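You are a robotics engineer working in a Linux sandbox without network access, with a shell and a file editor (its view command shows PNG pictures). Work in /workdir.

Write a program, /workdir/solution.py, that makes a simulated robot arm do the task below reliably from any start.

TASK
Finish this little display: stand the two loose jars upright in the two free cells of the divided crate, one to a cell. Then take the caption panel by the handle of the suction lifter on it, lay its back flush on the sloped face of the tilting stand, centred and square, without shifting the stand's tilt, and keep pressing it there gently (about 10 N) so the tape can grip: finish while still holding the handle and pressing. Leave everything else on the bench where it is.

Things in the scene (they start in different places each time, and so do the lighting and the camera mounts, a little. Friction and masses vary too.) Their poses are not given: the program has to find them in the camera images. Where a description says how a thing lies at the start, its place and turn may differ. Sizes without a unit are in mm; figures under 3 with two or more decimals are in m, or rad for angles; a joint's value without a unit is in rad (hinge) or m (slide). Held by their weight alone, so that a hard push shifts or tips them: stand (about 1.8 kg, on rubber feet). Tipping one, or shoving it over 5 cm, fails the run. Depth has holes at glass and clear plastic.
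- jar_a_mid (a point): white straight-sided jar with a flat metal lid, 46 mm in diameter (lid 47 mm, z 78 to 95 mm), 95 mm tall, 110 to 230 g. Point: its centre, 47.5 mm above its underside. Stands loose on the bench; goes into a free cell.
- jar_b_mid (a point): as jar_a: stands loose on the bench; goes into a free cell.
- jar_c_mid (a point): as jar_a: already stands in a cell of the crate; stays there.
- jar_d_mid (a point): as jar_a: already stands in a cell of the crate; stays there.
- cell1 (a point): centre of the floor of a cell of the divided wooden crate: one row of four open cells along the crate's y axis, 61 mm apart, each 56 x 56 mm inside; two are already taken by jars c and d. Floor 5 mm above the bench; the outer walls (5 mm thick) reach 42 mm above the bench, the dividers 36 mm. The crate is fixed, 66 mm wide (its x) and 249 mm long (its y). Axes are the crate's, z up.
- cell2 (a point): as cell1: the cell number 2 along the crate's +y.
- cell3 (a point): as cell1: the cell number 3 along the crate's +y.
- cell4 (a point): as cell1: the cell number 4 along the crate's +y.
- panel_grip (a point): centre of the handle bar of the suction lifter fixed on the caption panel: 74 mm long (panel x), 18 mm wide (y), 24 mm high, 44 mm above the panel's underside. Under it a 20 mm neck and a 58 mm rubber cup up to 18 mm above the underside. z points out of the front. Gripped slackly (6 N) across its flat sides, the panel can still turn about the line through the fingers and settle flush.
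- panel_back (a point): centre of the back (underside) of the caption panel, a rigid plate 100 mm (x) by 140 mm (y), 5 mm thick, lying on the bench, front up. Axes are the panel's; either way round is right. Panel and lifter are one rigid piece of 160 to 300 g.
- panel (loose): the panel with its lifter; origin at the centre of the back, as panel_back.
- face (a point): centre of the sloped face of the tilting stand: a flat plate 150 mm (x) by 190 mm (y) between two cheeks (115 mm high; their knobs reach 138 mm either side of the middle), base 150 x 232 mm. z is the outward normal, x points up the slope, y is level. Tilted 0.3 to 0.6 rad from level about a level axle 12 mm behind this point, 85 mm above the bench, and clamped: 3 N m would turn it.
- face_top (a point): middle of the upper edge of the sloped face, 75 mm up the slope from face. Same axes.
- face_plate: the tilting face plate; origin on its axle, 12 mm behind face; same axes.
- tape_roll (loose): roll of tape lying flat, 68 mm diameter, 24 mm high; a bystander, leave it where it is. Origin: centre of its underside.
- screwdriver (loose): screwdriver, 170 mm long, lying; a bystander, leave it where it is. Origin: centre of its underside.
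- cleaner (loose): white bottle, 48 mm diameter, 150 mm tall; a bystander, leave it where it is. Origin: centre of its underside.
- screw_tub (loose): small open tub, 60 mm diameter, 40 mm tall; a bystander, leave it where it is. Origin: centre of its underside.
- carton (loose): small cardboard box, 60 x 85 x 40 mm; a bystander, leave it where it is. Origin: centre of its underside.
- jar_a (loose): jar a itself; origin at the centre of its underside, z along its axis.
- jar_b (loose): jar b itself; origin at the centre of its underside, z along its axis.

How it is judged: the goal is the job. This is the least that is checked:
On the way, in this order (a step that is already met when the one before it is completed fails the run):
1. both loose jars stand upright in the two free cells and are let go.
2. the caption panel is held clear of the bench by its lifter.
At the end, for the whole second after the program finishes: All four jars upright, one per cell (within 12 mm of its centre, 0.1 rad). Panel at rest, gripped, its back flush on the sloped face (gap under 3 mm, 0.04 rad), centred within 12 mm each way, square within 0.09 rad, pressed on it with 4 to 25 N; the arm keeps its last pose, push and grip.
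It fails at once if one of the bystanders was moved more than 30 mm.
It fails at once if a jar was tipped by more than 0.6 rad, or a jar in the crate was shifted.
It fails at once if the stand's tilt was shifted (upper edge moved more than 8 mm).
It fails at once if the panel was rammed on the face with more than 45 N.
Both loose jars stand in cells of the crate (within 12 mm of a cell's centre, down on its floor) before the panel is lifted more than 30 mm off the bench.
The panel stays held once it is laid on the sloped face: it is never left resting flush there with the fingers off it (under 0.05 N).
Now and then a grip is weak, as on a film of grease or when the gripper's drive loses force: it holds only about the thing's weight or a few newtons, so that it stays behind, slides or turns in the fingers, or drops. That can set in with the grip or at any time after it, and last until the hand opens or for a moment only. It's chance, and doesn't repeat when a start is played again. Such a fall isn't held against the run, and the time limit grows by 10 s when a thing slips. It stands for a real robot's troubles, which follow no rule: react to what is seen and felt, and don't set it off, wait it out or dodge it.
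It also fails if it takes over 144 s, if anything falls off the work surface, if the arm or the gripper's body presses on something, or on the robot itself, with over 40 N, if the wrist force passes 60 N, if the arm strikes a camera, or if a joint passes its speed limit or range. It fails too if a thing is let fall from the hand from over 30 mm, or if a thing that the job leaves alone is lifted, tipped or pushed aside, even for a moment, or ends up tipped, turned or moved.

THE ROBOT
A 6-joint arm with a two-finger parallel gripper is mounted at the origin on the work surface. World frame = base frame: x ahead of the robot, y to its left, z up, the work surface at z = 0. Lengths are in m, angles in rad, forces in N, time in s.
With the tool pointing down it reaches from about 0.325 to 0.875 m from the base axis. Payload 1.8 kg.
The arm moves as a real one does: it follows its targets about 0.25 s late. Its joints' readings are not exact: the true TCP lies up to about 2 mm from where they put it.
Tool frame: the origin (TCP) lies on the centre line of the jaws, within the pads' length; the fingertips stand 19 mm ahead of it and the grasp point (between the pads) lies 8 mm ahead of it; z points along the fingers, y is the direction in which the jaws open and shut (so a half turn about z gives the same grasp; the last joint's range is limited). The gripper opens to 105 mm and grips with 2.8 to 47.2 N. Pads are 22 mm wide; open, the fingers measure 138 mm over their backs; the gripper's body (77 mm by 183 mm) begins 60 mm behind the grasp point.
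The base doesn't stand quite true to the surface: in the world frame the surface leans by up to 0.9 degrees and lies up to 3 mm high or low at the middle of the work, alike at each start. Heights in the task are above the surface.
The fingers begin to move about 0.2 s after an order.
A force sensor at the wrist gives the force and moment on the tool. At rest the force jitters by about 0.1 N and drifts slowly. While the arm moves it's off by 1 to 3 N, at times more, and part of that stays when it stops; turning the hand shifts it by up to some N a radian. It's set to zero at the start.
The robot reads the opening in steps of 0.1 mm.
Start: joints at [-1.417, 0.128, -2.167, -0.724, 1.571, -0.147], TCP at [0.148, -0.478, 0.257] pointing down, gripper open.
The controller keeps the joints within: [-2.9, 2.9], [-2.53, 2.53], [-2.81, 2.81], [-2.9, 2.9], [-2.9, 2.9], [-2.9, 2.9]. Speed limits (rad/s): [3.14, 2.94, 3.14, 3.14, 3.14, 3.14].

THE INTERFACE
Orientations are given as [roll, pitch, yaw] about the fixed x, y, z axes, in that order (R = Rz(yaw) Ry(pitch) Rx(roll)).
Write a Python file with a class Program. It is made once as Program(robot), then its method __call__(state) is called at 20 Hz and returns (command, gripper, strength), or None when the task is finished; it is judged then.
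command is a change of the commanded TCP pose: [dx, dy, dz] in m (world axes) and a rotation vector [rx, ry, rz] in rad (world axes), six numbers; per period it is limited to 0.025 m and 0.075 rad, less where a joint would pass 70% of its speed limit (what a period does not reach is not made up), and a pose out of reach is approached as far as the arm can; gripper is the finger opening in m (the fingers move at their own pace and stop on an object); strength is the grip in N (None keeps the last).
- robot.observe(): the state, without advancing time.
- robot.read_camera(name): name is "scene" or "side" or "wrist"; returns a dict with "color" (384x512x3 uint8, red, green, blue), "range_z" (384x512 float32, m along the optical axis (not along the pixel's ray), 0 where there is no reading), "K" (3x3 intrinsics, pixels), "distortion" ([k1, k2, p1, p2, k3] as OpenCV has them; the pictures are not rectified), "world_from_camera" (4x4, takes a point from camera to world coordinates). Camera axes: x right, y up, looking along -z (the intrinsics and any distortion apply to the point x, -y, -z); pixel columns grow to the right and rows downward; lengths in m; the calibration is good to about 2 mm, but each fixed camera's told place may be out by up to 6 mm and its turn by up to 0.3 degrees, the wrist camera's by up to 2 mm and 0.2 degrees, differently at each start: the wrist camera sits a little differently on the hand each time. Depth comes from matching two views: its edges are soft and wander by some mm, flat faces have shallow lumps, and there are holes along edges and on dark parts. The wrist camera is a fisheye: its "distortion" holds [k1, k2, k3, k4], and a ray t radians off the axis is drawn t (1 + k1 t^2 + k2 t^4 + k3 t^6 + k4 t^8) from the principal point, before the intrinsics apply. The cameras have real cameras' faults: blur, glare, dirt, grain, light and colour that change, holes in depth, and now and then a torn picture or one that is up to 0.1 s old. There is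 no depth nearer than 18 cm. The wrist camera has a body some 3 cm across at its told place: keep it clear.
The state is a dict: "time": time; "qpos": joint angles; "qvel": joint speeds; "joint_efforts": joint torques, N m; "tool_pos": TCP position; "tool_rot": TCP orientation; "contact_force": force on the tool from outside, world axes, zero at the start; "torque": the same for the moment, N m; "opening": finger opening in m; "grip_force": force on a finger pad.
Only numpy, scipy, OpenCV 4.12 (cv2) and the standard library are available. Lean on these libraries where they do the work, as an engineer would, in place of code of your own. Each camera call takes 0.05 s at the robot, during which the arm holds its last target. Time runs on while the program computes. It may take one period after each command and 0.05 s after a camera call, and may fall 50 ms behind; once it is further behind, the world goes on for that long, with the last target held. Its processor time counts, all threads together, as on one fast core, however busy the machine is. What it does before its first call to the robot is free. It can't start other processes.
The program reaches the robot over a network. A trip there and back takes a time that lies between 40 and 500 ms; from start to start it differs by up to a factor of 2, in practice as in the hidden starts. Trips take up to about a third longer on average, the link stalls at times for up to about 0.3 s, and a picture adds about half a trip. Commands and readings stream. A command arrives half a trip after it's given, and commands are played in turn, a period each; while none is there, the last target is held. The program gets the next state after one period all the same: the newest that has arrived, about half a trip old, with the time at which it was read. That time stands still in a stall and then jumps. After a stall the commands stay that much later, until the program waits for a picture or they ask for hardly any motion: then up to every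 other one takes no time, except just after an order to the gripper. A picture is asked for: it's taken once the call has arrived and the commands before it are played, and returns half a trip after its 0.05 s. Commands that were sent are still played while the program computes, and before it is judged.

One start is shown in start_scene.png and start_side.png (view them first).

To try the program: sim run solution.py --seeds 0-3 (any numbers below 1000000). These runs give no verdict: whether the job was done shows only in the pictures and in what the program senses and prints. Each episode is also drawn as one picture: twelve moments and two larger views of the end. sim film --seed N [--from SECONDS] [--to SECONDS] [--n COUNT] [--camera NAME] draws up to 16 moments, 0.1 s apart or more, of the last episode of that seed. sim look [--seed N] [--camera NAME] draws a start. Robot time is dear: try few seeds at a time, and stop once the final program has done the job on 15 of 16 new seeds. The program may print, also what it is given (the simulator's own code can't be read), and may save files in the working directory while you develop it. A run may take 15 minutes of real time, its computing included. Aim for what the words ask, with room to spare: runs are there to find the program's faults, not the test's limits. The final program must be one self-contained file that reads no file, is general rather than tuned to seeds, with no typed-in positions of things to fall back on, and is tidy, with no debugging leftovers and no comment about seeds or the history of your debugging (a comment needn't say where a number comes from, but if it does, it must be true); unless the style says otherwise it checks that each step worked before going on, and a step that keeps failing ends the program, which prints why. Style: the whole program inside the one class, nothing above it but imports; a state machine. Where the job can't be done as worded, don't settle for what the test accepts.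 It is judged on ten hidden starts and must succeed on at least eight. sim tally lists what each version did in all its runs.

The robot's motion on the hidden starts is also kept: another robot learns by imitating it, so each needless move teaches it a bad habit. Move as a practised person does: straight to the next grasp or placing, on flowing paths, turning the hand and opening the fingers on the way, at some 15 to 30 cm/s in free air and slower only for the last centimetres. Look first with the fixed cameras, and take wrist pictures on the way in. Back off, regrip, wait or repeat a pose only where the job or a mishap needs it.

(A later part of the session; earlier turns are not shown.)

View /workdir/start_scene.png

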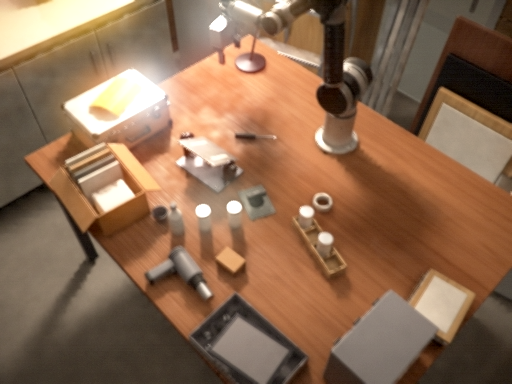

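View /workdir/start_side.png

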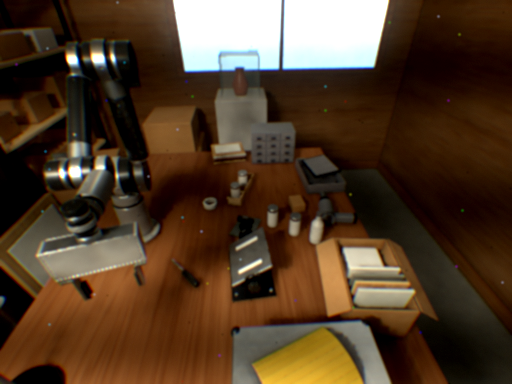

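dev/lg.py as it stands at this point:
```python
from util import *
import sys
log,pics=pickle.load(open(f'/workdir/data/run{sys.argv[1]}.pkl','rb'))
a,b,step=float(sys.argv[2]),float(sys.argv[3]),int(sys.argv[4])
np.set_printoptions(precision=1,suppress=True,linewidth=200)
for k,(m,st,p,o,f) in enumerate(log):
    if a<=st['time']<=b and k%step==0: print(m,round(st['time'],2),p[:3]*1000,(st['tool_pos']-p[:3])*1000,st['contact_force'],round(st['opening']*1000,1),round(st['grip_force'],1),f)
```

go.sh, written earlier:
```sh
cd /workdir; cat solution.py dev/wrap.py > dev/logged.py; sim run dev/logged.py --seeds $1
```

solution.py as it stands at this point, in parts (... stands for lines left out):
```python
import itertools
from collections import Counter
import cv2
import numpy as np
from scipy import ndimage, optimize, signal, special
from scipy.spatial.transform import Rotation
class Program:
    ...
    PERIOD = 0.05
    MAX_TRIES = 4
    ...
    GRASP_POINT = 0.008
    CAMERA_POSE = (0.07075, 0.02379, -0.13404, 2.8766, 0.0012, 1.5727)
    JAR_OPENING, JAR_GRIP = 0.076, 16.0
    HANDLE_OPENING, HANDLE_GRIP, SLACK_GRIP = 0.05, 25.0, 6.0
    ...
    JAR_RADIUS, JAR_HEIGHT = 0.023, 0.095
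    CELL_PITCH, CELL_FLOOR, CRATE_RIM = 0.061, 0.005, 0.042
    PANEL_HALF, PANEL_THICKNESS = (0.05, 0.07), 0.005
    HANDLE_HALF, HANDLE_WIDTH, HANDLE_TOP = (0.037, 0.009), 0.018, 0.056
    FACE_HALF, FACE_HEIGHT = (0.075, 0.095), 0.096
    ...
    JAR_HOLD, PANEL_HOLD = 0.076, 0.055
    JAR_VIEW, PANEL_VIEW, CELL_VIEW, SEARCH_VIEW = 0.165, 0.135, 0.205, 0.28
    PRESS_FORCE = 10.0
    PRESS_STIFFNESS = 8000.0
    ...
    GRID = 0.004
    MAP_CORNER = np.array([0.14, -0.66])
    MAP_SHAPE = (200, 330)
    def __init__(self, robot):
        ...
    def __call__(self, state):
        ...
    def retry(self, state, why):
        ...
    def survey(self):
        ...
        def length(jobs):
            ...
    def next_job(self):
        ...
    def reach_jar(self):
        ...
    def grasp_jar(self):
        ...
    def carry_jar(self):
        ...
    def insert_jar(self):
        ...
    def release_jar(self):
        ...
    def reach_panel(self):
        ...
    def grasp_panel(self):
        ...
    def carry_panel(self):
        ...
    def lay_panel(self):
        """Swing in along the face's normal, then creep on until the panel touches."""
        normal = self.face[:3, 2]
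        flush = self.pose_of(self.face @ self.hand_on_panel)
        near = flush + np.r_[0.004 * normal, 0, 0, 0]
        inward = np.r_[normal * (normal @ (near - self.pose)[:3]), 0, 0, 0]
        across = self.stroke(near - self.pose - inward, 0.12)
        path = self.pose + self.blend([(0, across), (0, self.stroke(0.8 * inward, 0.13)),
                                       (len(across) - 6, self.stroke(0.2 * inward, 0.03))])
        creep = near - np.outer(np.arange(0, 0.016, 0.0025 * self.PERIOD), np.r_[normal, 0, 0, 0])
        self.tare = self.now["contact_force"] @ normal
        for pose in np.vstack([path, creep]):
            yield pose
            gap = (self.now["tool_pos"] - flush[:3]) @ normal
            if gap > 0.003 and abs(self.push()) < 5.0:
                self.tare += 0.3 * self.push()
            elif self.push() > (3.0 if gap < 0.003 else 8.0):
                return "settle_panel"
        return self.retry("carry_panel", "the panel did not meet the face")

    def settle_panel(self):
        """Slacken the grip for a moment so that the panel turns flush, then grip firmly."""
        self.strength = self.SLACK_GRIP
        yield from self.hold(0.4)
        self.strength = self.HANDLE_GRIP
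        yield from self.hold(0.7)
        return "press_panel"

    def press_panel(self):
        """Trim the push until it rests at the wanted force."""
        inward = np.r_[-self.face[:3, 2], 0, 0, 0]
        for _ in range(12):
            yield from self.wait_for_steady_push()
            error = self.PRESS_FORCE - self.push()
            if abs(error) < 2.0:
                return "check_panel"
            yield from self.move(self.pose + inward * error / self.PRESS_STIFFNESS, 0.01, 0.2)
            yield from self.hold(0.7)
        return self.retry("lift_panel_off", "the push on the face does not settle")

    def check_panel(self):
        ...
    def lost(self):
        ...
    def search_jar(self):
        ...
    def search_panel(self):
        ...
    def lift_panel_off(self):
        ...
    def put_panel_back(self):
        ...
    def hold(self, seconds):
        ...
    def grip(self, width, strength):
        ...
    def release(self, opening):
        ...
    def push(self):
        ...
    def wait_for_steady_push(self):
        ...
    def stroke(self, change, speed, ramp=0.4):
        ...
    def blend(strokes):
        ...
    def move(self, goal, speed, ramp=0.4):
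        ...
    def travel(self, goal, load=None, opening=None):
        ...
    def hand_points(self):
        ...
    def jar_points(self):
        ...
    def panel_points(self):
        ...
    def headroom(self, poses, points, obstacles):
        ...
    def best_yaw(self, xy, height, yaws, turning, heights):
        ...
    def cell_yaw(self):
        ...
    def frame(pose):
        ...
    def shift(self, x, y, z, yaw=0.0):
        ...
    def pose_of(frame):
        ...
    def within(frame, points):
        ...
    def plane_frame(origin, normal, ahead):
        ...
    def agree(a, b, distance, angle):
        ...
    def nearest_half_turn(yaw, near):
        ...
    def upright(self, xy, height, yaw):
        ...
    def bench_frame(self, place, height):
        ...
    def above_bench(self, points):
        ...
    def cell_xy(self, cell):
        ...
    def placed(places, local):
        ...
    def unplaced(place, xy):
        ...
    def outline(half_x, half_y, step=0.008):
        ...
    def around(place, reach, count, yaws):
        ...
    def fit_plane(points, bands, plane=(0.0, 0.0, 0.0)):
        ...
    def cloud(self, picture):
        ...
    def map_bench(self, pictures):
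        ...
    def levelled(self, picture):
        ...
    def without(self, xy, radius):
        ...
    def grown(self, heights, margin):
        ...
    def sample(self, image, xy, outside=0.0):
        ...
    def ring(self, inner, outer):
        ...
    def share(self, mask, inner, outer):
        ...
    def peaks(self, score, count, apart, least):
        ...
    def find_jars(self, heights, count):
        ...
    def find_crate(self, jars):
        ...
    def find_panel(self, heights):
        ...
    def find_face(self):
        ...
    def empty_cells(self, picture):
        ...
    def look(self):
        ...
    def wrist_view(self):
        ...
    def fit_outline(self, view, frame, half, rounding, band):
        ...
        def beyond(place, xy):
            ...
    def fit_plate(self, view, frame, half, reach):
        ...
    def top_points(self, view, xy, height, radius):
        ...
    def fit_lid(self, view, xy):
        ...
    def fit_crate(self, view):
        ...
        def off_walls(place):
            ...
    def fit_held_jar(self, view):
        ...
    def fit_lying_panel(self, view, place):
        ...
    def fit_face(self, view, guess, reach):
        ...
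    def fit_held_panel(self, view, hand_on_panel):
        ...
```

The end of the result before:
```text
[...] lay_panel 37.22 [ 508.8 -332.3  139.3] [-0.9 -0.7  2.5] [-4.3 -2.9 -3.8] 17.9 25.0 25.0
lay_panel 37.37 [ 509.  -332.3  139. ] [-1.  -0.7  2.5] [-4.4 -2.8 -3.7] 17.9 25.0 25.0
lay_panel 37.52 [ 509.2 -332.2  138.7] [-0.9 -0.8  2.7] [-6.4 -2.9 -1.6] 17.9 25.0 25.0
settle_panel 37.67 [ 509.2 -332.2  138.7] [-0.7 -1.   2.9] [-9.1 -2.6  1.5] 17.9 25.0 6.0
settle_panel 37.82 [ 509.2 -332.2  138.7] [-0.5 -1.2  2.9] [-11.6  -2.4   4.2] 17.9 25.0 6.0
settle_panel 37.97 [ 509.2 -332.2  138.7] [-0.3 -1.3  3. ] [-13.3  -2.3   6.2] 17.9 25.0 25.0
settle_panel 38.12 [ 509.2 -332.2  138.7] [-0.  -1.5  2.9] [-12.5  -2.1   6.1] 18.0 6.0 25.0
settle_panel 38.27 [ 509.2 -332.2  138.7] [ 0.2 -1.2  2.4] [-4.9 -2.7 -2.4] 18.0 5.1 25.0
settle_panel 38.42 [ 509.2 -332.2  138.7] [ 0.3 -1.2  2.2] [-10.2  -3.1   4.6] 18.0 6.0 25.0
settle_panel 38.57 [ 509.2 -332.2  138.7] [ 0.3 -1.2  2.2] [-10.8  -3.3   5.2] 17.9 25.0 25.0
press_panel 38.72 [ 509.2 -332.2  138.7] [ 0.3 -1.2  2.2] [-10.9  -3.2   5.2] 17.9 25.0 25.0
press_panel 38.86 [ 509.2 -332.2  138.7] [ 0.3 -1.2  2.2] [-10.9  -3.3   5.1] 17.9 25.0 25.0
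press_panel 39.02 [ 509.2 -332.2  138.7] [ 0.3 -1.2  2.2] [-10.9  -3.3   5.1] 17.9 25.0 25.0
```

```bash
cd /workdir; python3 - <<'E'
s=open('solution.py').read()
a=s.index('    def settle_panel');b=s.index('    def press_panel')
s=s[:a]+s[b:]
s=s.replace('return "settle_panel"','return "press_panel"').replace('np.r_[0.004 * normal','np.r_[0.002 * normal').replace('gap > 0.003 and','gap > 0.0025 and').replace('gap < 0.003 else','gap < 0.0025 else')
s=s.replace('''            yield from self.wait_for_steady_push()
            error''','''            yield from self.hold(0.6)
            yield from self.wait_for_steady_push()
            error''').replace('''0.01, 0.2)
            yield from self.hold(0.7)
''','''0.01, 0.2)
''')
open('solution.py','w').write(s)
E
bash dev/go.sh 1-6
```

```text
seed 1: ran (67.1 s, 0.2 s of it while the program computed)
  peaks (forces smoothed over 0.04 s; joint_speed as a share of its limit): {'wrist_N': 15.65, 'joint_speed': 0.48}
  printed:
    49.1 s: the push on the face does not settle; trying again.
    Done: the panel is pressed on the face with 10.7 N.
    run 2 survey@0.0 reach_jar@0.0 grasp_jar@5.2 carry_jar@6.9 insert_jar@9.7 release_jar@11.7 reach_jar@12.3 grasp_jar@15.5 carry_jar@17.2 insert_jar@20.2 release_jar@22.2 reach_panel@22.8 grasp_panel@25.2 carry_panel@26.9 lay_panel@30.3 press_panel@33.5 lift_panel_off@49.1 carry_panel@49.9 lay_panel@51.5 press_panel@54.9 check_panel@64.7 None@65.4
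    crate [-1.7  5.5 11.8] | foot [-2.3 -0.9] | crate [ 0.5  0.4 -1.5] | foot [-1.9 -0.5] | inhand [ 0.4 -1.2 57.8 -5.9  3.7 -5.7] onface [ -39.9   19.8   87.4  -61.9   14.  -195.4] | inhand [ 0.5 -1.2 57.8 -5.7  4.5 -6.3] onface [-48.6   1.3  86.8   4.9  -2.7   7.7] | inhand [-0.1 -1.2 57.8 -4.8  3.6  0.9] onface [ 1.2 -0.4 -0.   0.6 -1.3 -8.3]
    min grip share 0.95, max |q6| 2.06
seed 2: ran (114.57 s, 0.21 s of it while the program computed)
  peaks (forces smoothed over 0.04 s; joint_speed as a share of its limit): {'wrist_N': 17.15, 'joint_speed': 0.53}
  printed:
    50.8 s: the push on the face does not settle; trying again.
    71.6 s: the push on the face does not settle; trying again.
    92.4 s: the push on the face does not settle; trying again.
    Giving up: the push on the face does not settle.
    run 4 survey@0.0 reach_jar@0.0 grasp_jar@4.8 carry_jar@6.5 insert_jar@10.8 release_jar@12.8 reach_jar@13.4 grasp_jar@16.8 carry_jar@18.5 insert_jar@22.1 release_jar@24.0 reach_panel@24.6 grasp_panel@28.1 carry_panel@29.7 lay_panel@32.5 press_panel@35.9 lift_panel_off@50.8 carry_panel@51.5 lay_panel@53.1 press_panel@56.7 lift_panel_off@71.6 carry_panel@72.3 lay_panel@74.0 press_panel@77.5 lift_panel_off@92.4 carry_panel@93.1 lay_panel@94.7 press_panel@98.3 None@112.9
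    crate [ 3.1  3.2 -4. ] | foot [-1.8 -0.1] | crate [0.4 0.1 1. ] | foot [-4.   0.6] | inhand [  0.5   0.4  57.7   0.3   8.4 -10.8] onface [-49.2   3.1  84.9   0.  -13.4  38.5] | inhand [ 0.5  0.2 57.7 -0.5  8.5 -8.4] onface [-49.   -0.3  87.    1.3  -7.3   5.9] | inhand [ 0.5  0.2 57.7 -0.2  8.1 -8.6] onface [-48.2  -0.5  87.    1.1  -5.4   6. ] | inhand [ 0.6  0.3 57.8  0.2  9.2 -8. ] onface [-49.   -0.8  87.    1.2  -8.3   7.3]
    min grip share 1.00, max |q6| 2.28
seed 3: ran (53.05 s, 0.22 s of it while the program computed)
  peaks (forces smoothed over 0.04 s; joint_speed as a share of its limit): {'wrist_N': 15.67, 'joint_speed': 0.34}
  printed:
    Done: the panel is pressed on the face with 8.5 N.
    run 1 survey@0.0 reach_jar@0.0 grasp_jar@6.2 carry_jar@8.0 insert_jar@11.6 release_jar@13.6 reach_jar@14.3 grasp_jar@17.3 carry_jar@19.1 insert_jar@22.2 release_jar@24.2 reach_panel@24.9 grasp_panel@28.2 carry_panel@30.0 lay_panel@34.1 press_panel@37.4 check_panel@50.6 None@51.3
    crate [-0.8 -0.4 -2.3] | foot [ 0.2 -0.5] | crate [-0.2  0.1  0.4] | foot [-0.2 -0.2] | inhand [ 2.4 -0.1 57.7 -4.9  5.4 -6.2] onface [-44.3  -8.4  84.1   5.6   3.2  22.5] | inhand [ 1.9  0.1 57.7 -3.5  5.3  2.5] onface [ 1.3 -0.5  0.1  0.4 -1.2 -9.5]
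    min grip share 1.00, max |q6| 2.26
seed 4: ran (90.33 s, 0.19 s of it while the program computed)
  peaks (forces smoothed over 0.04 s; joint_speed as a share of its limit): {'wrist_N': 22.03, 'joint_speed': 0.47}
  printed:
    52.2 s: the push on the face does not settle; trying again.
    73.5 s: the push on the face does not settle; trying again.
    Done: the panel is pressed on the face with 8.6 N.
    run 3 survey@0.0 reach_jar@0.0 grasp_jar@6.2 carry_jar@8.0 insert_jar@11.7 release_jar@13.8 reach_jar@14.5 grasp_jar@17.7 carry_jar@19.5 insert_jar@22.6 release_jar@24.7 reach_panel@25.4 grasp_panel@28.9 carry_panel@30.8 lay_panel@33.5 press_panel@37.1 lift_panel_off@52.2 carry_panel@53.0 lay_panel@54.8 press_panel@58.3 lift_panel_off@73.5 carry_panel@74.3 lay_panel@76.1 press_panel@79.6 check_panel@87.7 None@88.5
    crate [8.1 4.7 4.4] | foot [-2.4 -0.2] | crate [ 0.5 -0.3 -3. ] | foot [-4.7  0.1] | inhand [ 0.5 -0.1 57.9 -2.9  7.4 -3.7] onface [-50.    7.1  91.7 -28.  -34.3 -26.4] | inhand [ 0.3  0.2 57.9 -2.8  6.5 -4.1] onface [-48.1  -0.8  87.2   4.2  -4.4   6.5] | inhand [ 0.4 -0.1 57.9 -3.5  7.2 -6.3] onface [-48.5  -0.4  87.3   3.4  -6.1   4.8] | inhand [-0.2  0.2 57.9 -5.6  7.  -0.5] onface [ 1.3 -1.4 -0.3  1.2 -0.8 -6.9]
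    min grip share 1.00, max |q6| 2.34
seed 5: ran (69.19 s, 0.21 s of it while the program computed)
  peaks (forces smoothed over 0.04 s; joint_speed as a share of its limit): {'wrist_N': 12.75, 'joint_speed': 0.28}
  printed:
    46.9 s: the push on the face does not settle; trying again.
    Done: the panel is pressed on the face with 8.3 N.
    run 6 survey@0.0 reach_jar@0.0 grasp_jar@5.3 carry_jar@7.0 insert_jar@9.9 release_jar@11.8 reach_jar@12.3 grasp_jar@14.6 carry_jar@16.2 insert_jar@18.6 release_jar@20.5 reach_panel@21.0 grasp_panel@24.0 carry_panel@25.6 lay_panel@28.9 press_panel@32.3 lift_panel_off@46.9 carry_panel@47.7 lay_panel@49.2 press_panel@52.6 check_panel@67.1 None@67.6
    crate [ 0.3 -2.1 -9.6] | foot [-0.3  0.3] | crate [ 0.1 -0.1 -5.5] | foot [-2.3  0.3] | inhand [ 0.   0.3 57.4 -1.1  9.4 -5.3] onface [-48.   -1.9  94.   63.4  11.4 105.7] | inhand [ 0.   0.5 57.4 -1.2  9.4 -3.9] onface [-48.   -0.6  87.5   0.4  -8.3   3. ] | inhand [-0.5  0.6 57.3  1.   9.5  2. ] onface [ 1.2  0.4 -0.3  0.5 -1.5 -5.9]
    min grip share 0.99, max |q6| 1.74
seed 6: ran (49.04 s, 0.18 s of it while the program computed)
  peaks (forces smoothed over 0.04 s; joint_speed as a share of its limit): {'wrist_N': 13.89, 'joint_speed': 0.46}
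  printed:
    Done: the panel is pressed on the face with 10.2 N.
    run 5 survey@0.0 reach_jar@0.0 grasp_jar@5.3 carry_jar@7.0 insert_jar@11.3 release_jar@13.2 reach_jar@13.9 grasp_jar@17.7 carry_jar@19.4 insert_jar@22.6 release_jar@24.5 reach_panel@25.2 grasp_panel@28.8 carry_panel@30.5 lay_panel@33.4 press_panel@36.9 check_panel@46.7 None@47.4
    crate [ 3.1  4.  13.5] | foot [-1.6 -0. ] | crate [ 0.4  0.3 -1.2] | foot [-1.7  0.1] | inhand [ 1.6  0.5 58.  -3.5  6.2 -7.3] onface [-45.4  14.4  82.5 -33.  -27.  -68.8] | inhand [ 1.1  0.8 58.  -4.8  6.1  1.2] onface [ 1.  -0.5 -0.5  0.2 -1.4 -7.1]
    min grip share 1.00, max |q6| 2.30
seed 1 drawn, picture: /workdir/pics/film_20_1.png
seed 2 drawn, picture: /workdir/pics/film_20_2.png
seed 3 drawn, picture: /workdir/pics/film_20_3.png
seed 4 drawn, picture: /workdir/pics/film_20_4.png
seed 5 drawn, picture: /workdir/pics/film_20_5.png
seed 6 drawn, picture: /workdir/pics/film_20_6.png
6 run
```

```bash
cd /workdir; python3 dev/lg.py 4 35 51 4;python3 dev/lg.py 5 35 47 4
```

```text
lay_panel 35.12 [ 391.9 -321.9  141.2] [-0.7 -0.3  2.3] [-0.5  1.2 -2. ] 17.9 25.0 25.0
lay_panel 35.33 [ 392.1 -321.9  140.7] [-0.7 -0.4  2.3] [-0.4  1.2 -1.9] 17.9 25.0 25.0
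lay_panel 35.52 [ 392.4 -322.   140.3] [-0.7 -0.3  2.3] [-0.6  1.3 -1.8] 17.9 25.0 25.0
lay_panel 35.73 [ 392.6 -322.1  139.9] [-0.7 -0.3  2.3] [-0.4  1.1 -1.9] 17.9 25.0 25.0
press_panel 35.92 [ 392.8 -322.1  139.5] [-0.6 -0.4  2.4] [-2.3  1.8  1. ] 17.9 25.0 25.0
press_panel 36.12 [ 392.8 -322.1  139.5] [-0.4 -0.6  2.5] [-6.3  3.7  6.3] 17.9 25.0 25.0
press_panel 36.33 [ 392.8 -322.1  139.5] [-0.1 -0.8  2.6] [-9.1  4.9 10. ] 17.9 25.0 25.0
press_panel 36.52 [ 392.8 -322.1  139.5] [ 0.  -1.   2.7] [-10.7   5.5  12.3] 17.9 25.0 25.0
press_panel 36.73 [ 392.8 -322.1  139.5] [ 0.1 -1.   2.7] [-10.7   5.5  12.2] 17.9 25.0 25.0
press_panel 36.92 [ 392.7 -322.1  139.6] [ 0.1 -1.   2.7] [-10.9   5.8  12.7] 17.9 25.0 25.0
press_panel 37.12 [ 392.3 -322.   140.4] [ 0.5 -1.1  1.9] [-10.9   5.8  12.7] 17.9 25.0 25.0
press_panel 37.32 [ 392.3 -322.   140.4] [ 0.5 -1.1  1.8] [-10.9   5.8  12.6] 17.9 25.0 25.0
press_panel 37.52 [ 392.3 -322.   140.4] [ 0.5 -1.1  1.8] [-10.8   5.8  12.7] 17.9 25.0 25.0
press_panel 37.73 [ 392.3 -322.   140.4] [ 0.6 -1.1  1.8] [-11.    5.8  12.5] 17.9 25.0 25.0
press_panel 37.92 [ 392.3 -322.   140.4] [ 0.5 -1.1  1.8] [-10.9   5.7  12.6] 17.9 25.0 25.0
press_panel 38.12 [ 392.3 -322.   140.4] [ 0.5 -1.1  1.8] [-10.9   5.7  12.7] 17.9 25.0 25.0
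press_panel 38.33 [ 391.9 -321.9  141.2] [ 1.  -1.2  1. ] [-10.8   5.7  12.6] 17.9 25.0 25.0
press_panel 38.52 [ 391.8 -321.9  141.3] [ 1.  -1.3  1. ] [-10.8   5.8  12.7] 17.9 25.0 25.0
press_panel 38.73 [ 391.8 -321.9  141.3] [ 1.  -1.2  1. ] [-10.9   5.8  12.7] 17.9 25.0 25.0
press_panel 38.92 [ 391.8 -321.9  141.3] [ 1.  -1.2  0.9] [-10.9   5.8  12.7] 17.9 25.0 25.0
press_panel 39.12 [ 391.8 -321.9  141.3] [ 1.  -1.2  1. ] [-10.9   5.8  12.6] 17.9 25.0 25.0
press_panel 39.33 [ 391.8 -321.9  141.3] [ 1.  -1.2  1. ] [-10.8   5.7  12.6] 17.9 25.0 25.0
press_panel 39.52 [ 391.5 -321.8  141.9] [ 1.3 -1.3  0.4] [-11.    5.7  12.7] 17.9 25.0 25.0
press_panel 39.72 [ 391.4 -321.7  142.2] [ 1.5 -1.4  0.1] [-10.9   5.7  12.6] 17.9 25.0 25.0
press_panel 39.92 [ 391.4 -321.7  142.2] [ 1.5 -1.4  0.1] [-10.8   5.8  12.7] 17.9 25.0 25.0
press_panel 40.12 [ 391.4 -321.7  142.2] [ 1.5 -1.4  0.1] [-10.9   5.8  12.6] 17.9 25.0 25.0
press_panel 40.33 [ 391.4 -321.7  142.2] [ 1.5 -1.4  0.1] [-10.8   5.8  12.7] 17.9 25.0 25.0
press_panel 40.52 [ 391.4 -321.7  142.2] [ 1.5 -1.4  0.1] [-11.    5.7  12.7] 17.9 25.0 25.0
press_panel 40.73 [ 391.2 -321.7  142.5] [ 1.6 -1.4 -0.2] [-10.9   5.8  12.6] 17.9 25.0 25.0
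press_panel 40.92 [ 390.9 -321.6  143.1] [ 1.9 -1.5 -0.8] [-10.8   5.9  12.6] 17.9 25.0 25.0
press_panel 41.12 [ 390.9 -321.6  143.1] [ 1.9 -1.5 -0.8] [-10.8   5.9  12.7] 17.9 25.0 25.0
press_panel 41.33 [ 390.9 -321.6  143.1] [ 2.  -1.5 -0.6] [-2.   1.4  1.2] 17.9 25.0 25.0
press_panel 41.52 [ 390.9 -321.6  143.1] [ 2.1 -1.7  0.6] [ 0.2  0.3 -1.7] 17.9 25.0 25.0
press_panel 41.73 [ 390.9 -321.6  143.1] [ 1.2 -0.4  1.1] [-0.5  1.2 -1.7] 17.9 25.0 25.0
press_panel 41.92 [ 390.9 -321.6  143. ] [0.8 0.1 1. ] [-0.4  1.3 -1.9] 17.9 25.0 25.0
press_panel 42.12 [ 391.5 -321.8  142. ] [0.2 0.3 2. ] [-0.5  1.2 -1.8] 17.9 25.0 25.0
press_panel 42.33 [ 391.5 -321.8  141.9] [0.1 0.4 2. ] [-0.4  1.1 -1.7] 17.9 25.0 25.0
press_panel 42.52 [ 391.5 -321.8  141.9] [-0.3 -0.1  2. ] [-0.4  1.1 -1.8] 17.9 25.0 25.0
press_panel 42.72 [ 391.5 -321.8  141.9] [-0.4 -0.2  2. ] [-0.4  1.2 -1.7] 17.9 25.0 25.0
press_panel 42.92 [ 391.5 -321.8  141.9] [-0.4 -0.2  2. ] [-0.4  1.2 -1.7] 17.9 25.0 25.0
press_panel 43.12 [ 391.5 -321.8  141.9] [-0.4 -0.1  1.7] [-0.4  1.1 -1.3] 17.9 25.0 25.0
press_panel 43.33 [ 391.8 -321.8  141.4] [-1.   0.3  0.7] [-0.4  1.1 -1.8] 17.9 25.0 25.0
press_panel 43.52 [ 392.1 -321.9  140.8] [-1.3  0.4  1. ] [-0.3  1.2 -1.8] 17.9 25.0 25.0
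press_panel 43.73 [ 392.1 -321.9  140.8] [-1.2  0.2  1.3] [-0.5  1.6 -1.6] 17.9 25.0 25.0
press_panel 43.92 [ 392.1 -321.9  140.8] [-0.5 -0.7  1.5] [-0.2  1.3 -1.9] 17.9 25.0 25.0
press_panel 44.12 [ 392.1 -321.9  140.8] [-0.4 -0.9  0.9] [-0.7  1.2 -1.2] 17.9 25.0 25.0
press_panel 44.32 [ 392.1 -321.9  140.8] [-0.3 -1.   1. ] [-0.8  1.4 -1.2] 17.9 25.0 25.0
press_panel 44.52 [ 392.1 -321.9  140.8] [-0.3 -1.   1.1] [-0.7  1.2 -1.3] 17.9 25.0 25.0
press_panel 44.73 [ 392.6 -322.1  139.9] [-0.8 -0.9  2. ] [-0.8  1.4 -1.3] 17.9 25.0 25.0
press_panel 44.92 [ 392.6 -322.1  139.8] [-0.9 -0.9  2. ] [-0.8  1.3 -1.2] 17.9 25.0 25.0
press_panel 45.12 [ 392.6 -322.1  139.8] [-0.8 -0.9  2.1] [-1.3  1.6  0. ] 17.9 25.0 25.0
press_panel 45.33 [ 392.6 -322.1  139.8] [-0.5 -1.4  2.2] [-7.8  4.7  8.4] 17.9 25.0 25.0
press_panel 45.52 [ 392.6 -322.1  139.8] [-0.3 -1.6  2.3] [-8.2  4.8  9.4] 17.9 25.0 25.0
press_panel 45.73 [ 392.6 -322.1  139.8] [-0.3 -1.6  2.3] [-8.3  4.9  9.4] 17.9 25.0 25.0
press_panel 45.92 [ 392.4 -322.   140.2] [-0.1 -1.7  1.9] [-8.4  5.   9.4] 17.9 25.0 25.0
press_panel 46.12 [ 392.4 -322.   140.2] [-0.1 -1.7  1.8] [-8.4  5.   9.6] 17.9 25.0 25.0
press_panel 46.33 [ 392.4 -322.   140.2] [-0.1 -1.7  1.8] [-8.4  4.9  9.5] 17.9 25.0 25.0
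press_panel 46.52 [ 392.4 -322.   140.2] [-0.1 -1.7  1.8] [-8.5  5.   9.5] 17.9 25.0 25.0
press_panel 46.73 [ 392.4 -322.   140.2] [-0.1 -1.7  1.8] [-8.4  5.1  9.5] 17.9 25.0 25.0
press_panel 46.92 [ 392.4 -322.   140.2] [-0.1 -1.7  1.8] [-8.4  4.9  9.6] 17.9 25.0 25.0
press_panel 47.12 [ 392.2 -322.   140.6] [ 0.1 -1.7  1.5] [-8.4  5.   9.6] 17.9 25.0 25.0
press_panel 47.33 [ 392.2 -321.9  140.7] [ 0.1 -1.7  1.4] [-8.3  5.   9.6] 17.9 25.0 25.0
press_panel 47.52 [ 392.2 -321.9  140.7] [ 0.1 -1.7  1.4] [-8.4  5.   9.5] 17.9 25.0 25.0
press_panel 47.73 [ 392.2 -321.9  140.7] [ 0.1 -1.7  1.4] [-8.3  5.   9.7] 17.9 25.0 25.0
press_panel 47.92 [ 392.2 -321.9  140.7] [ 0.1 -1.7  1.4] [-8.5  5.1  9.5] 17.9 25.0 25.0
press_panel 48.12 [ 392.2 -321.9  140.7] [ 0.1 -1.7  1.4] [-8.3  4.9  9.6] 17.9 25.0 25.0
press_panel 48.33 [ 392.  -321.9  141.1] [ 0.3 -1.8  1. ] [-8.3  5.   9.6] 17.9 25.0 25.0
press_panel 48.52 [ 391.9 -321.9  141.1] [ 0.4 -1.8  1. ] [-8.2  5.   9.7] 17.9 25.0 25.0
press_panel 48.73 [ 391.9 -321.9  141.1] [ 0.4 -1.8  0.9] [-8.3  5.1  9.4] 17.9 25.0 25.0
press_panel 48.92 [ 391.9 -321.9  141.1] [ 0.4 -1.8  1. ] [-8.3  5.1  9.6] 17.9 25.0 25.0
press_panel 49.12 [ 391.9 -321.9  141.1] [ 0.4 -1.8  0.9] [-8.3  5.   9.6] 17.9 25.0 25.0
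press_panel 49.32 [ 391.9 -321.9  141.1] [ 0.4 -1.8  1. ] [-8.4  5.   9.5] 17.9 25.0 25.0
press_panel 49.52 [ 391.7 -321.8  141.5] [ 0.6 -1.8  0.6] [-8.2  5.   9.6] 17.9 25.0 25.0
press_panel 49.73 [ 391.7 -321.8  141.6] [ 0.6 -1.9  0.5] [-8.3  5.   9.5] 17.9 25.0 25.0
press_panel 49.92 [ 391.7 -321.8  141.6] [ 0.6 -1.8  0.5] [-8.3  5.   9.5] 17.9 25.0 25.0
press_panel 50.12 [ 391.7 -321.8  141.6] [ 0.6 -1.8  0.5] [-8.3  5.   9.5] 17.9 25.0 25.0
press_panel 50.33 [ 391.7 -321.8  141.6] [ 0.6 -1.8  0.5] [-8.3  5.1  9.5] 17.9 25.0 25.0
press_panel 50.52 [ 391.7 -321.8  141.6] [ 0.6 -1.8  0.5] [-8.2  5.1  9.5] 17.9 25.0 25.0
press_panel 50.73 [ 391.5 -321.8  142. ] [ 0.8 -1.9  0.1] [-8.2  4.9  9.6] 17.9 25.0 25.0
lift_panel_off 50.92 [ 389.1 -321.1  146.4] [ 3.2 -2.5 -4.3] [-8.3  5.   9.6] 17.9 25.0 25.0
lay_panel 35.12 [ 458.  -306.6  151.4] [-2.  -0.3  5.4] [-2.3 -0.4 -3.1] 17.9 25.0 25.0
lay_panel 35.33 [ 458.1 -306.6  150.9] [-0.8 -0.3  2.5] [-2.5 -0.2 -3.2] 17.9 25.0 25.0
lay_panel 35.52 [ 458.3 -306.6  150.4] [-0.5 -0.5  2.7] [-2.5 -0.3 -3.2] 17.9 25.0 25.0
lay_panel 35.73 [ 458.5 -306.6  149.9] [-0.4 -0.5  2.6] [-2.6 -0.5 -3.1] 17.9 25.0 25.0
lay_panel 35.92 [ 458.6 -306.6  149.5] [-0.5 -0.5  2.4] [-2.5 -0.5 -3.1] 17.9 25.0 25.0
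lay_panel 36.12 [ 458.8 -306.7  149. ] [-0.5 -0.5  2.5] [-2.7 -0.4 -3. ] 17.9 25.0 25.0
lay_panel 36.33 [ 459.  -306.7  148.5] [-0.4 -0.5  2.4] [-2.7 -0.4 -3.2] 17.9 25.0 25.0
lay_panel 36.52 [ 459.2 -306.7  148.1] [-0.5 -0.5  2.4] [-2.6 -0.5 -3. ] 17.9 25.0 25.0
lay_panel 36.73 [ 459.3 -306.7  147.6] [-0.4 -0.5  2.4] [-2.6 -0.5 -3.1] 17.9 25.0 25.0
press_panel 36.92 [ 459.4 -306.7  147.2] [-0.3 -0.7  2.7] [-4.6  0.1  0.3] 17.9 25.0 25.0
press_panel 37.12 [ 459.4 -306.7  147.2] [ 0.1 -0.9  2.8] [-6.8  0.6  5.4] 17.9 25.0 25.0
press_panel 37.33 [ 459.4 -306.7  147.2] [ 0.4 -1.2  2.9] [-8.5  1.2  8.4] 17.9 25.0 25.0
press_panel 37.52 [ 459.4 -306.7  147.2] [ 0.7 -1.4  3. ] [-9.6  1.6 10.6] 17.9 25.0 25.0
press_panel 37.73 [ 459.4 -306.7  147.2] [ 0.7 -1.5  3. ] [-9.8  1.6 10.8] 17.9 25.0 25.0
press_panel 37.92 [ 459.4 -306.7  147.3] [ 0.8 -1.5  2.9] [-9.9  1.6 10.9] 17.9 25.0 25.0
press_panel 38.12 [ 459.2 -306.7  147.9] [ 1.  -1.5  2.3] [-9.9  1.6 10.9] 17.9 25.0 25.0
press_panel 38.33 [ 459.2 -306.7  147.9] [ 0.9 -1.5  2.3] [-9.9  1.7 10.9] 17.9 25.0 25.0
press_panel 38.52 [ 459.2 -306.7  147.9] [ 1.  -1.5  2.3] [-9.9  1.6 10.9] 17.9 25.0 25.0
press_panel 38.73 [ 459.2 -306.7  147.9] [ 1.  -1.5  2.3] [-9.9  1.7 11. ] 17.9 25.0 25.0
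press_panel 38.92 [ 459.2 -306.7  147.9] [ 1.  -1.5  2.4] [-9.8  1.6 10.9] 17.9 25.0 25.0
press_panel 39.12 [ 459.2 -306.7  148. ] [ 1.  -1.5  2.2] [-9.9  1.6 11. ] 17.9 25.0 25.0
press_panel 39.33 [ 459.  -306.7  148.6] [ 1.2 -1.5  1.7] [-9.9  1.7 10.8] 17.9 25.0 25.0
press_panel 39.52 [ 459.  -306.7  148.6] [ 1.2 -1.5  1.7] [-9.9  1.8 11. ] 17.9 25.0 25.0
press_panel 39.73 [ 459.  -306.7  148.6] [ 1.2 -1.5  1.6] [-9.8  1.7 11. ] 17.9 25.0 25.0
press_panel 39.92 [ 459.  -306.7  148.6] [ 1.2 -1.5  1.7] [-9.9  1.8 10.9] 17.9 25.0 25.0
press_panel 40.12 [ 459.  -306.7  148.6] [ 1.2 -1.5  1.6] [-9.8  1.7 10.9] 17.9 25.0 25.0
press_panel 40.33 [ 458.9 -306.7  148.7] [ 1.2 -1.5  1.5] [-10.    1.7  10.9] 17.9 25.0 25.0
press_panel 40.52 [ 458.7 -306.7  149.3] [ 1.5 -1.5  0.9] [-9.9  1.8 10.9] 17.9 25.0 25.0
press_panel 40.73 [ 458.7 -306.7  149.3] [ 1.5 -1.5  0.9] [-9.9  1.6 11. ] 17.9 25.0 25.0
press_panel 40.92 [ 458.7 -306.7  149.3] [ 1.5 -1.5  1. ] [-9.9  1.7 10.9] 17.9 25.0 25.0
press_panel 41.12 [ 458.7 -306.7  149.3] [ 1.4 -1.5  0.9] [-9.9  1.7 10.8] 17.9 25.0 25.0
press_panel 41.33 [ 458.7 -306.7  149.3] [ 1.5 -1.5  0.9] [-9.9  1.7 10.9] 17.9 25.0 25.0
press_panel 41.52 [ 458.7 -306.7  149.4] [ 1.5 -1.5  0.9] [-9.8  1.7 11. ] 17.9 25.0 25.0
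press_panel 41.72 [ 458.5 -306.6  150. ] [ 1.7 -1.6  0.3] [-10.    1.6  10.9] 17.9 25.0 25.0
press_panel 41.92 [ 458.5 -306.6  150. ] [ 1.7 -1.5  0.2] [-9.9  1.8 10.9] 17.9 25.0 25.0
press_panel 42.12 [ 458.5 -306.6  150. ] [ 1.7 -1.6  0.3] [-9.9  1.7 11. ] 17.9 25.0 25.0
press_panel 42.33 [ 458.5 -306.6  150. ] [ 1.7 -1.6  0.3] [-9.9  1.7 11. ] 17.9 25.0 25.0
press_panel 42.52 [ 458.5 -306.6  150. ] [ 1.7 -1.6  0.3] [-10.    1.8  10.9] 17.9 25.0 25.0
press_panel 42.73 [ 458.4 -306.6  150.1] [ 1.7 -1.5  0.1] [-9.8  1.7 10.9] 17.9 25.0 25.0
press_panel 42.92 [ 458.2 -306.6  150.7] [ 1.9 -1.6 -0.4] [-9.9  1.7 10.9] 17.9 25.0 25.0
press_panel 43.12 [ 458.2 -306.6  150.7] [ 2.  -1.6 -0.4] [-9.9  1.7 10.9] 17.9 25.0 25.0
press_panel 43.32 [ 458.2 -306.6  150.7] [ 1.9 -1.6 -0.4] [-9.9  1.7 11. ] 17.9 25.0 25.0
press_panel 43.52 [ 458.2 -306.6  150.7] [ 1.8 -1.4 -0.4] [-4.1 -1.2  3.3] 17.9 25.0 25.0
press_panel 43.59 [ 458.2 -306.6  150.7] [ 1.5 -1.1 -0.4] [-3.  -0.6 -1.4] 17.9 25.0 25.0
press_panel 43.92 [ 458.2 -306.6  150.7] [ 1.6 -1.2  1.7] [-2.4 -0.2 -3.1] 17.9 25.0 25.0
press_panel 44.12 [ 458.2 -306.6  150.6] [ 0.8 -0.5  1.3] [-2.4 -0.1 -3.1] 17.9 25.0 25.0
press_panel 44.33 [ 458.6 -306.6  149.6] [ 0.2 -0.2  2.2] [-2.6 -0.4 -3.4] 17.9 25.0 25.0
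press_panel 44.52 [ 458.6 -306.6  149.5] [ 0.1 -0.1  2.2] [-2.6 -0.3 -3.4] 17.9 25.0 25.0
press_panel 44.73 [ 458.6 -306.6  149.5] [-0.   0.1  1.9] [-2.6 -0.5 -3.3] 17.9 25.0 25.0
press_panel 44.92 [ 458.6 -306.6  149.5] [-0.   0.1  1.8] [-2.4 -0.3 -3.3] 17.9 25.0 25.0
press_panel 45.12 [ 458.6 -306.6  149.5] [-0.   0.1  1.9] [-2.4 -0.5 -3.2] 17.9 25.0 25.0
press_panel 45.33 [ 458.6 -306.6  149.5] [-0.   0.1  1.8] [-2.4 -0.4 -3.2] 17.9 25.0 25.0
press_panel 45.52 [ 458.9 -306.7  148.9] [-0.3  0.1  1.5] [-2.4 -0.3 -3.1] 17.9 25.0 25.0
press_panel 45.72 [ 459.1 -306.7  148.3] [-0.5  0.1  1.7] [-2.4 -0.4 -3.1] 17.9 25.0 25.0
press_panel 45.92 [ 459.1 -306.7  148.3] [-0.4  0.1  1.8] [-2.4 -0.4 -3.2] 17.9 25.0 25.0
press_panel 46.12 [ 459.1 -306.7  148.3] [-0.4  0.   1.5] [-3.3 -0.1 -1.4] 17.9 25.0 25.0
press_panel 46.33 [ 459.1 -306.7  148.3] [-0.2 -0.2  1.5] [-6.7  1.1  5.7] 17.9 25.0 25.0
press_panel 46.52 [ 459.1 -306.7  148.3] [-0.1 -0.2  1.5] [-7.   1.1  5.9] 17.9 25.0 25.0
check_panel 46.72 [ 459.1 -306.7  148.3] [-0.1 -0.2  1.5] [-7.1  1.3  6. ] 17.9 25.0 25.0
```

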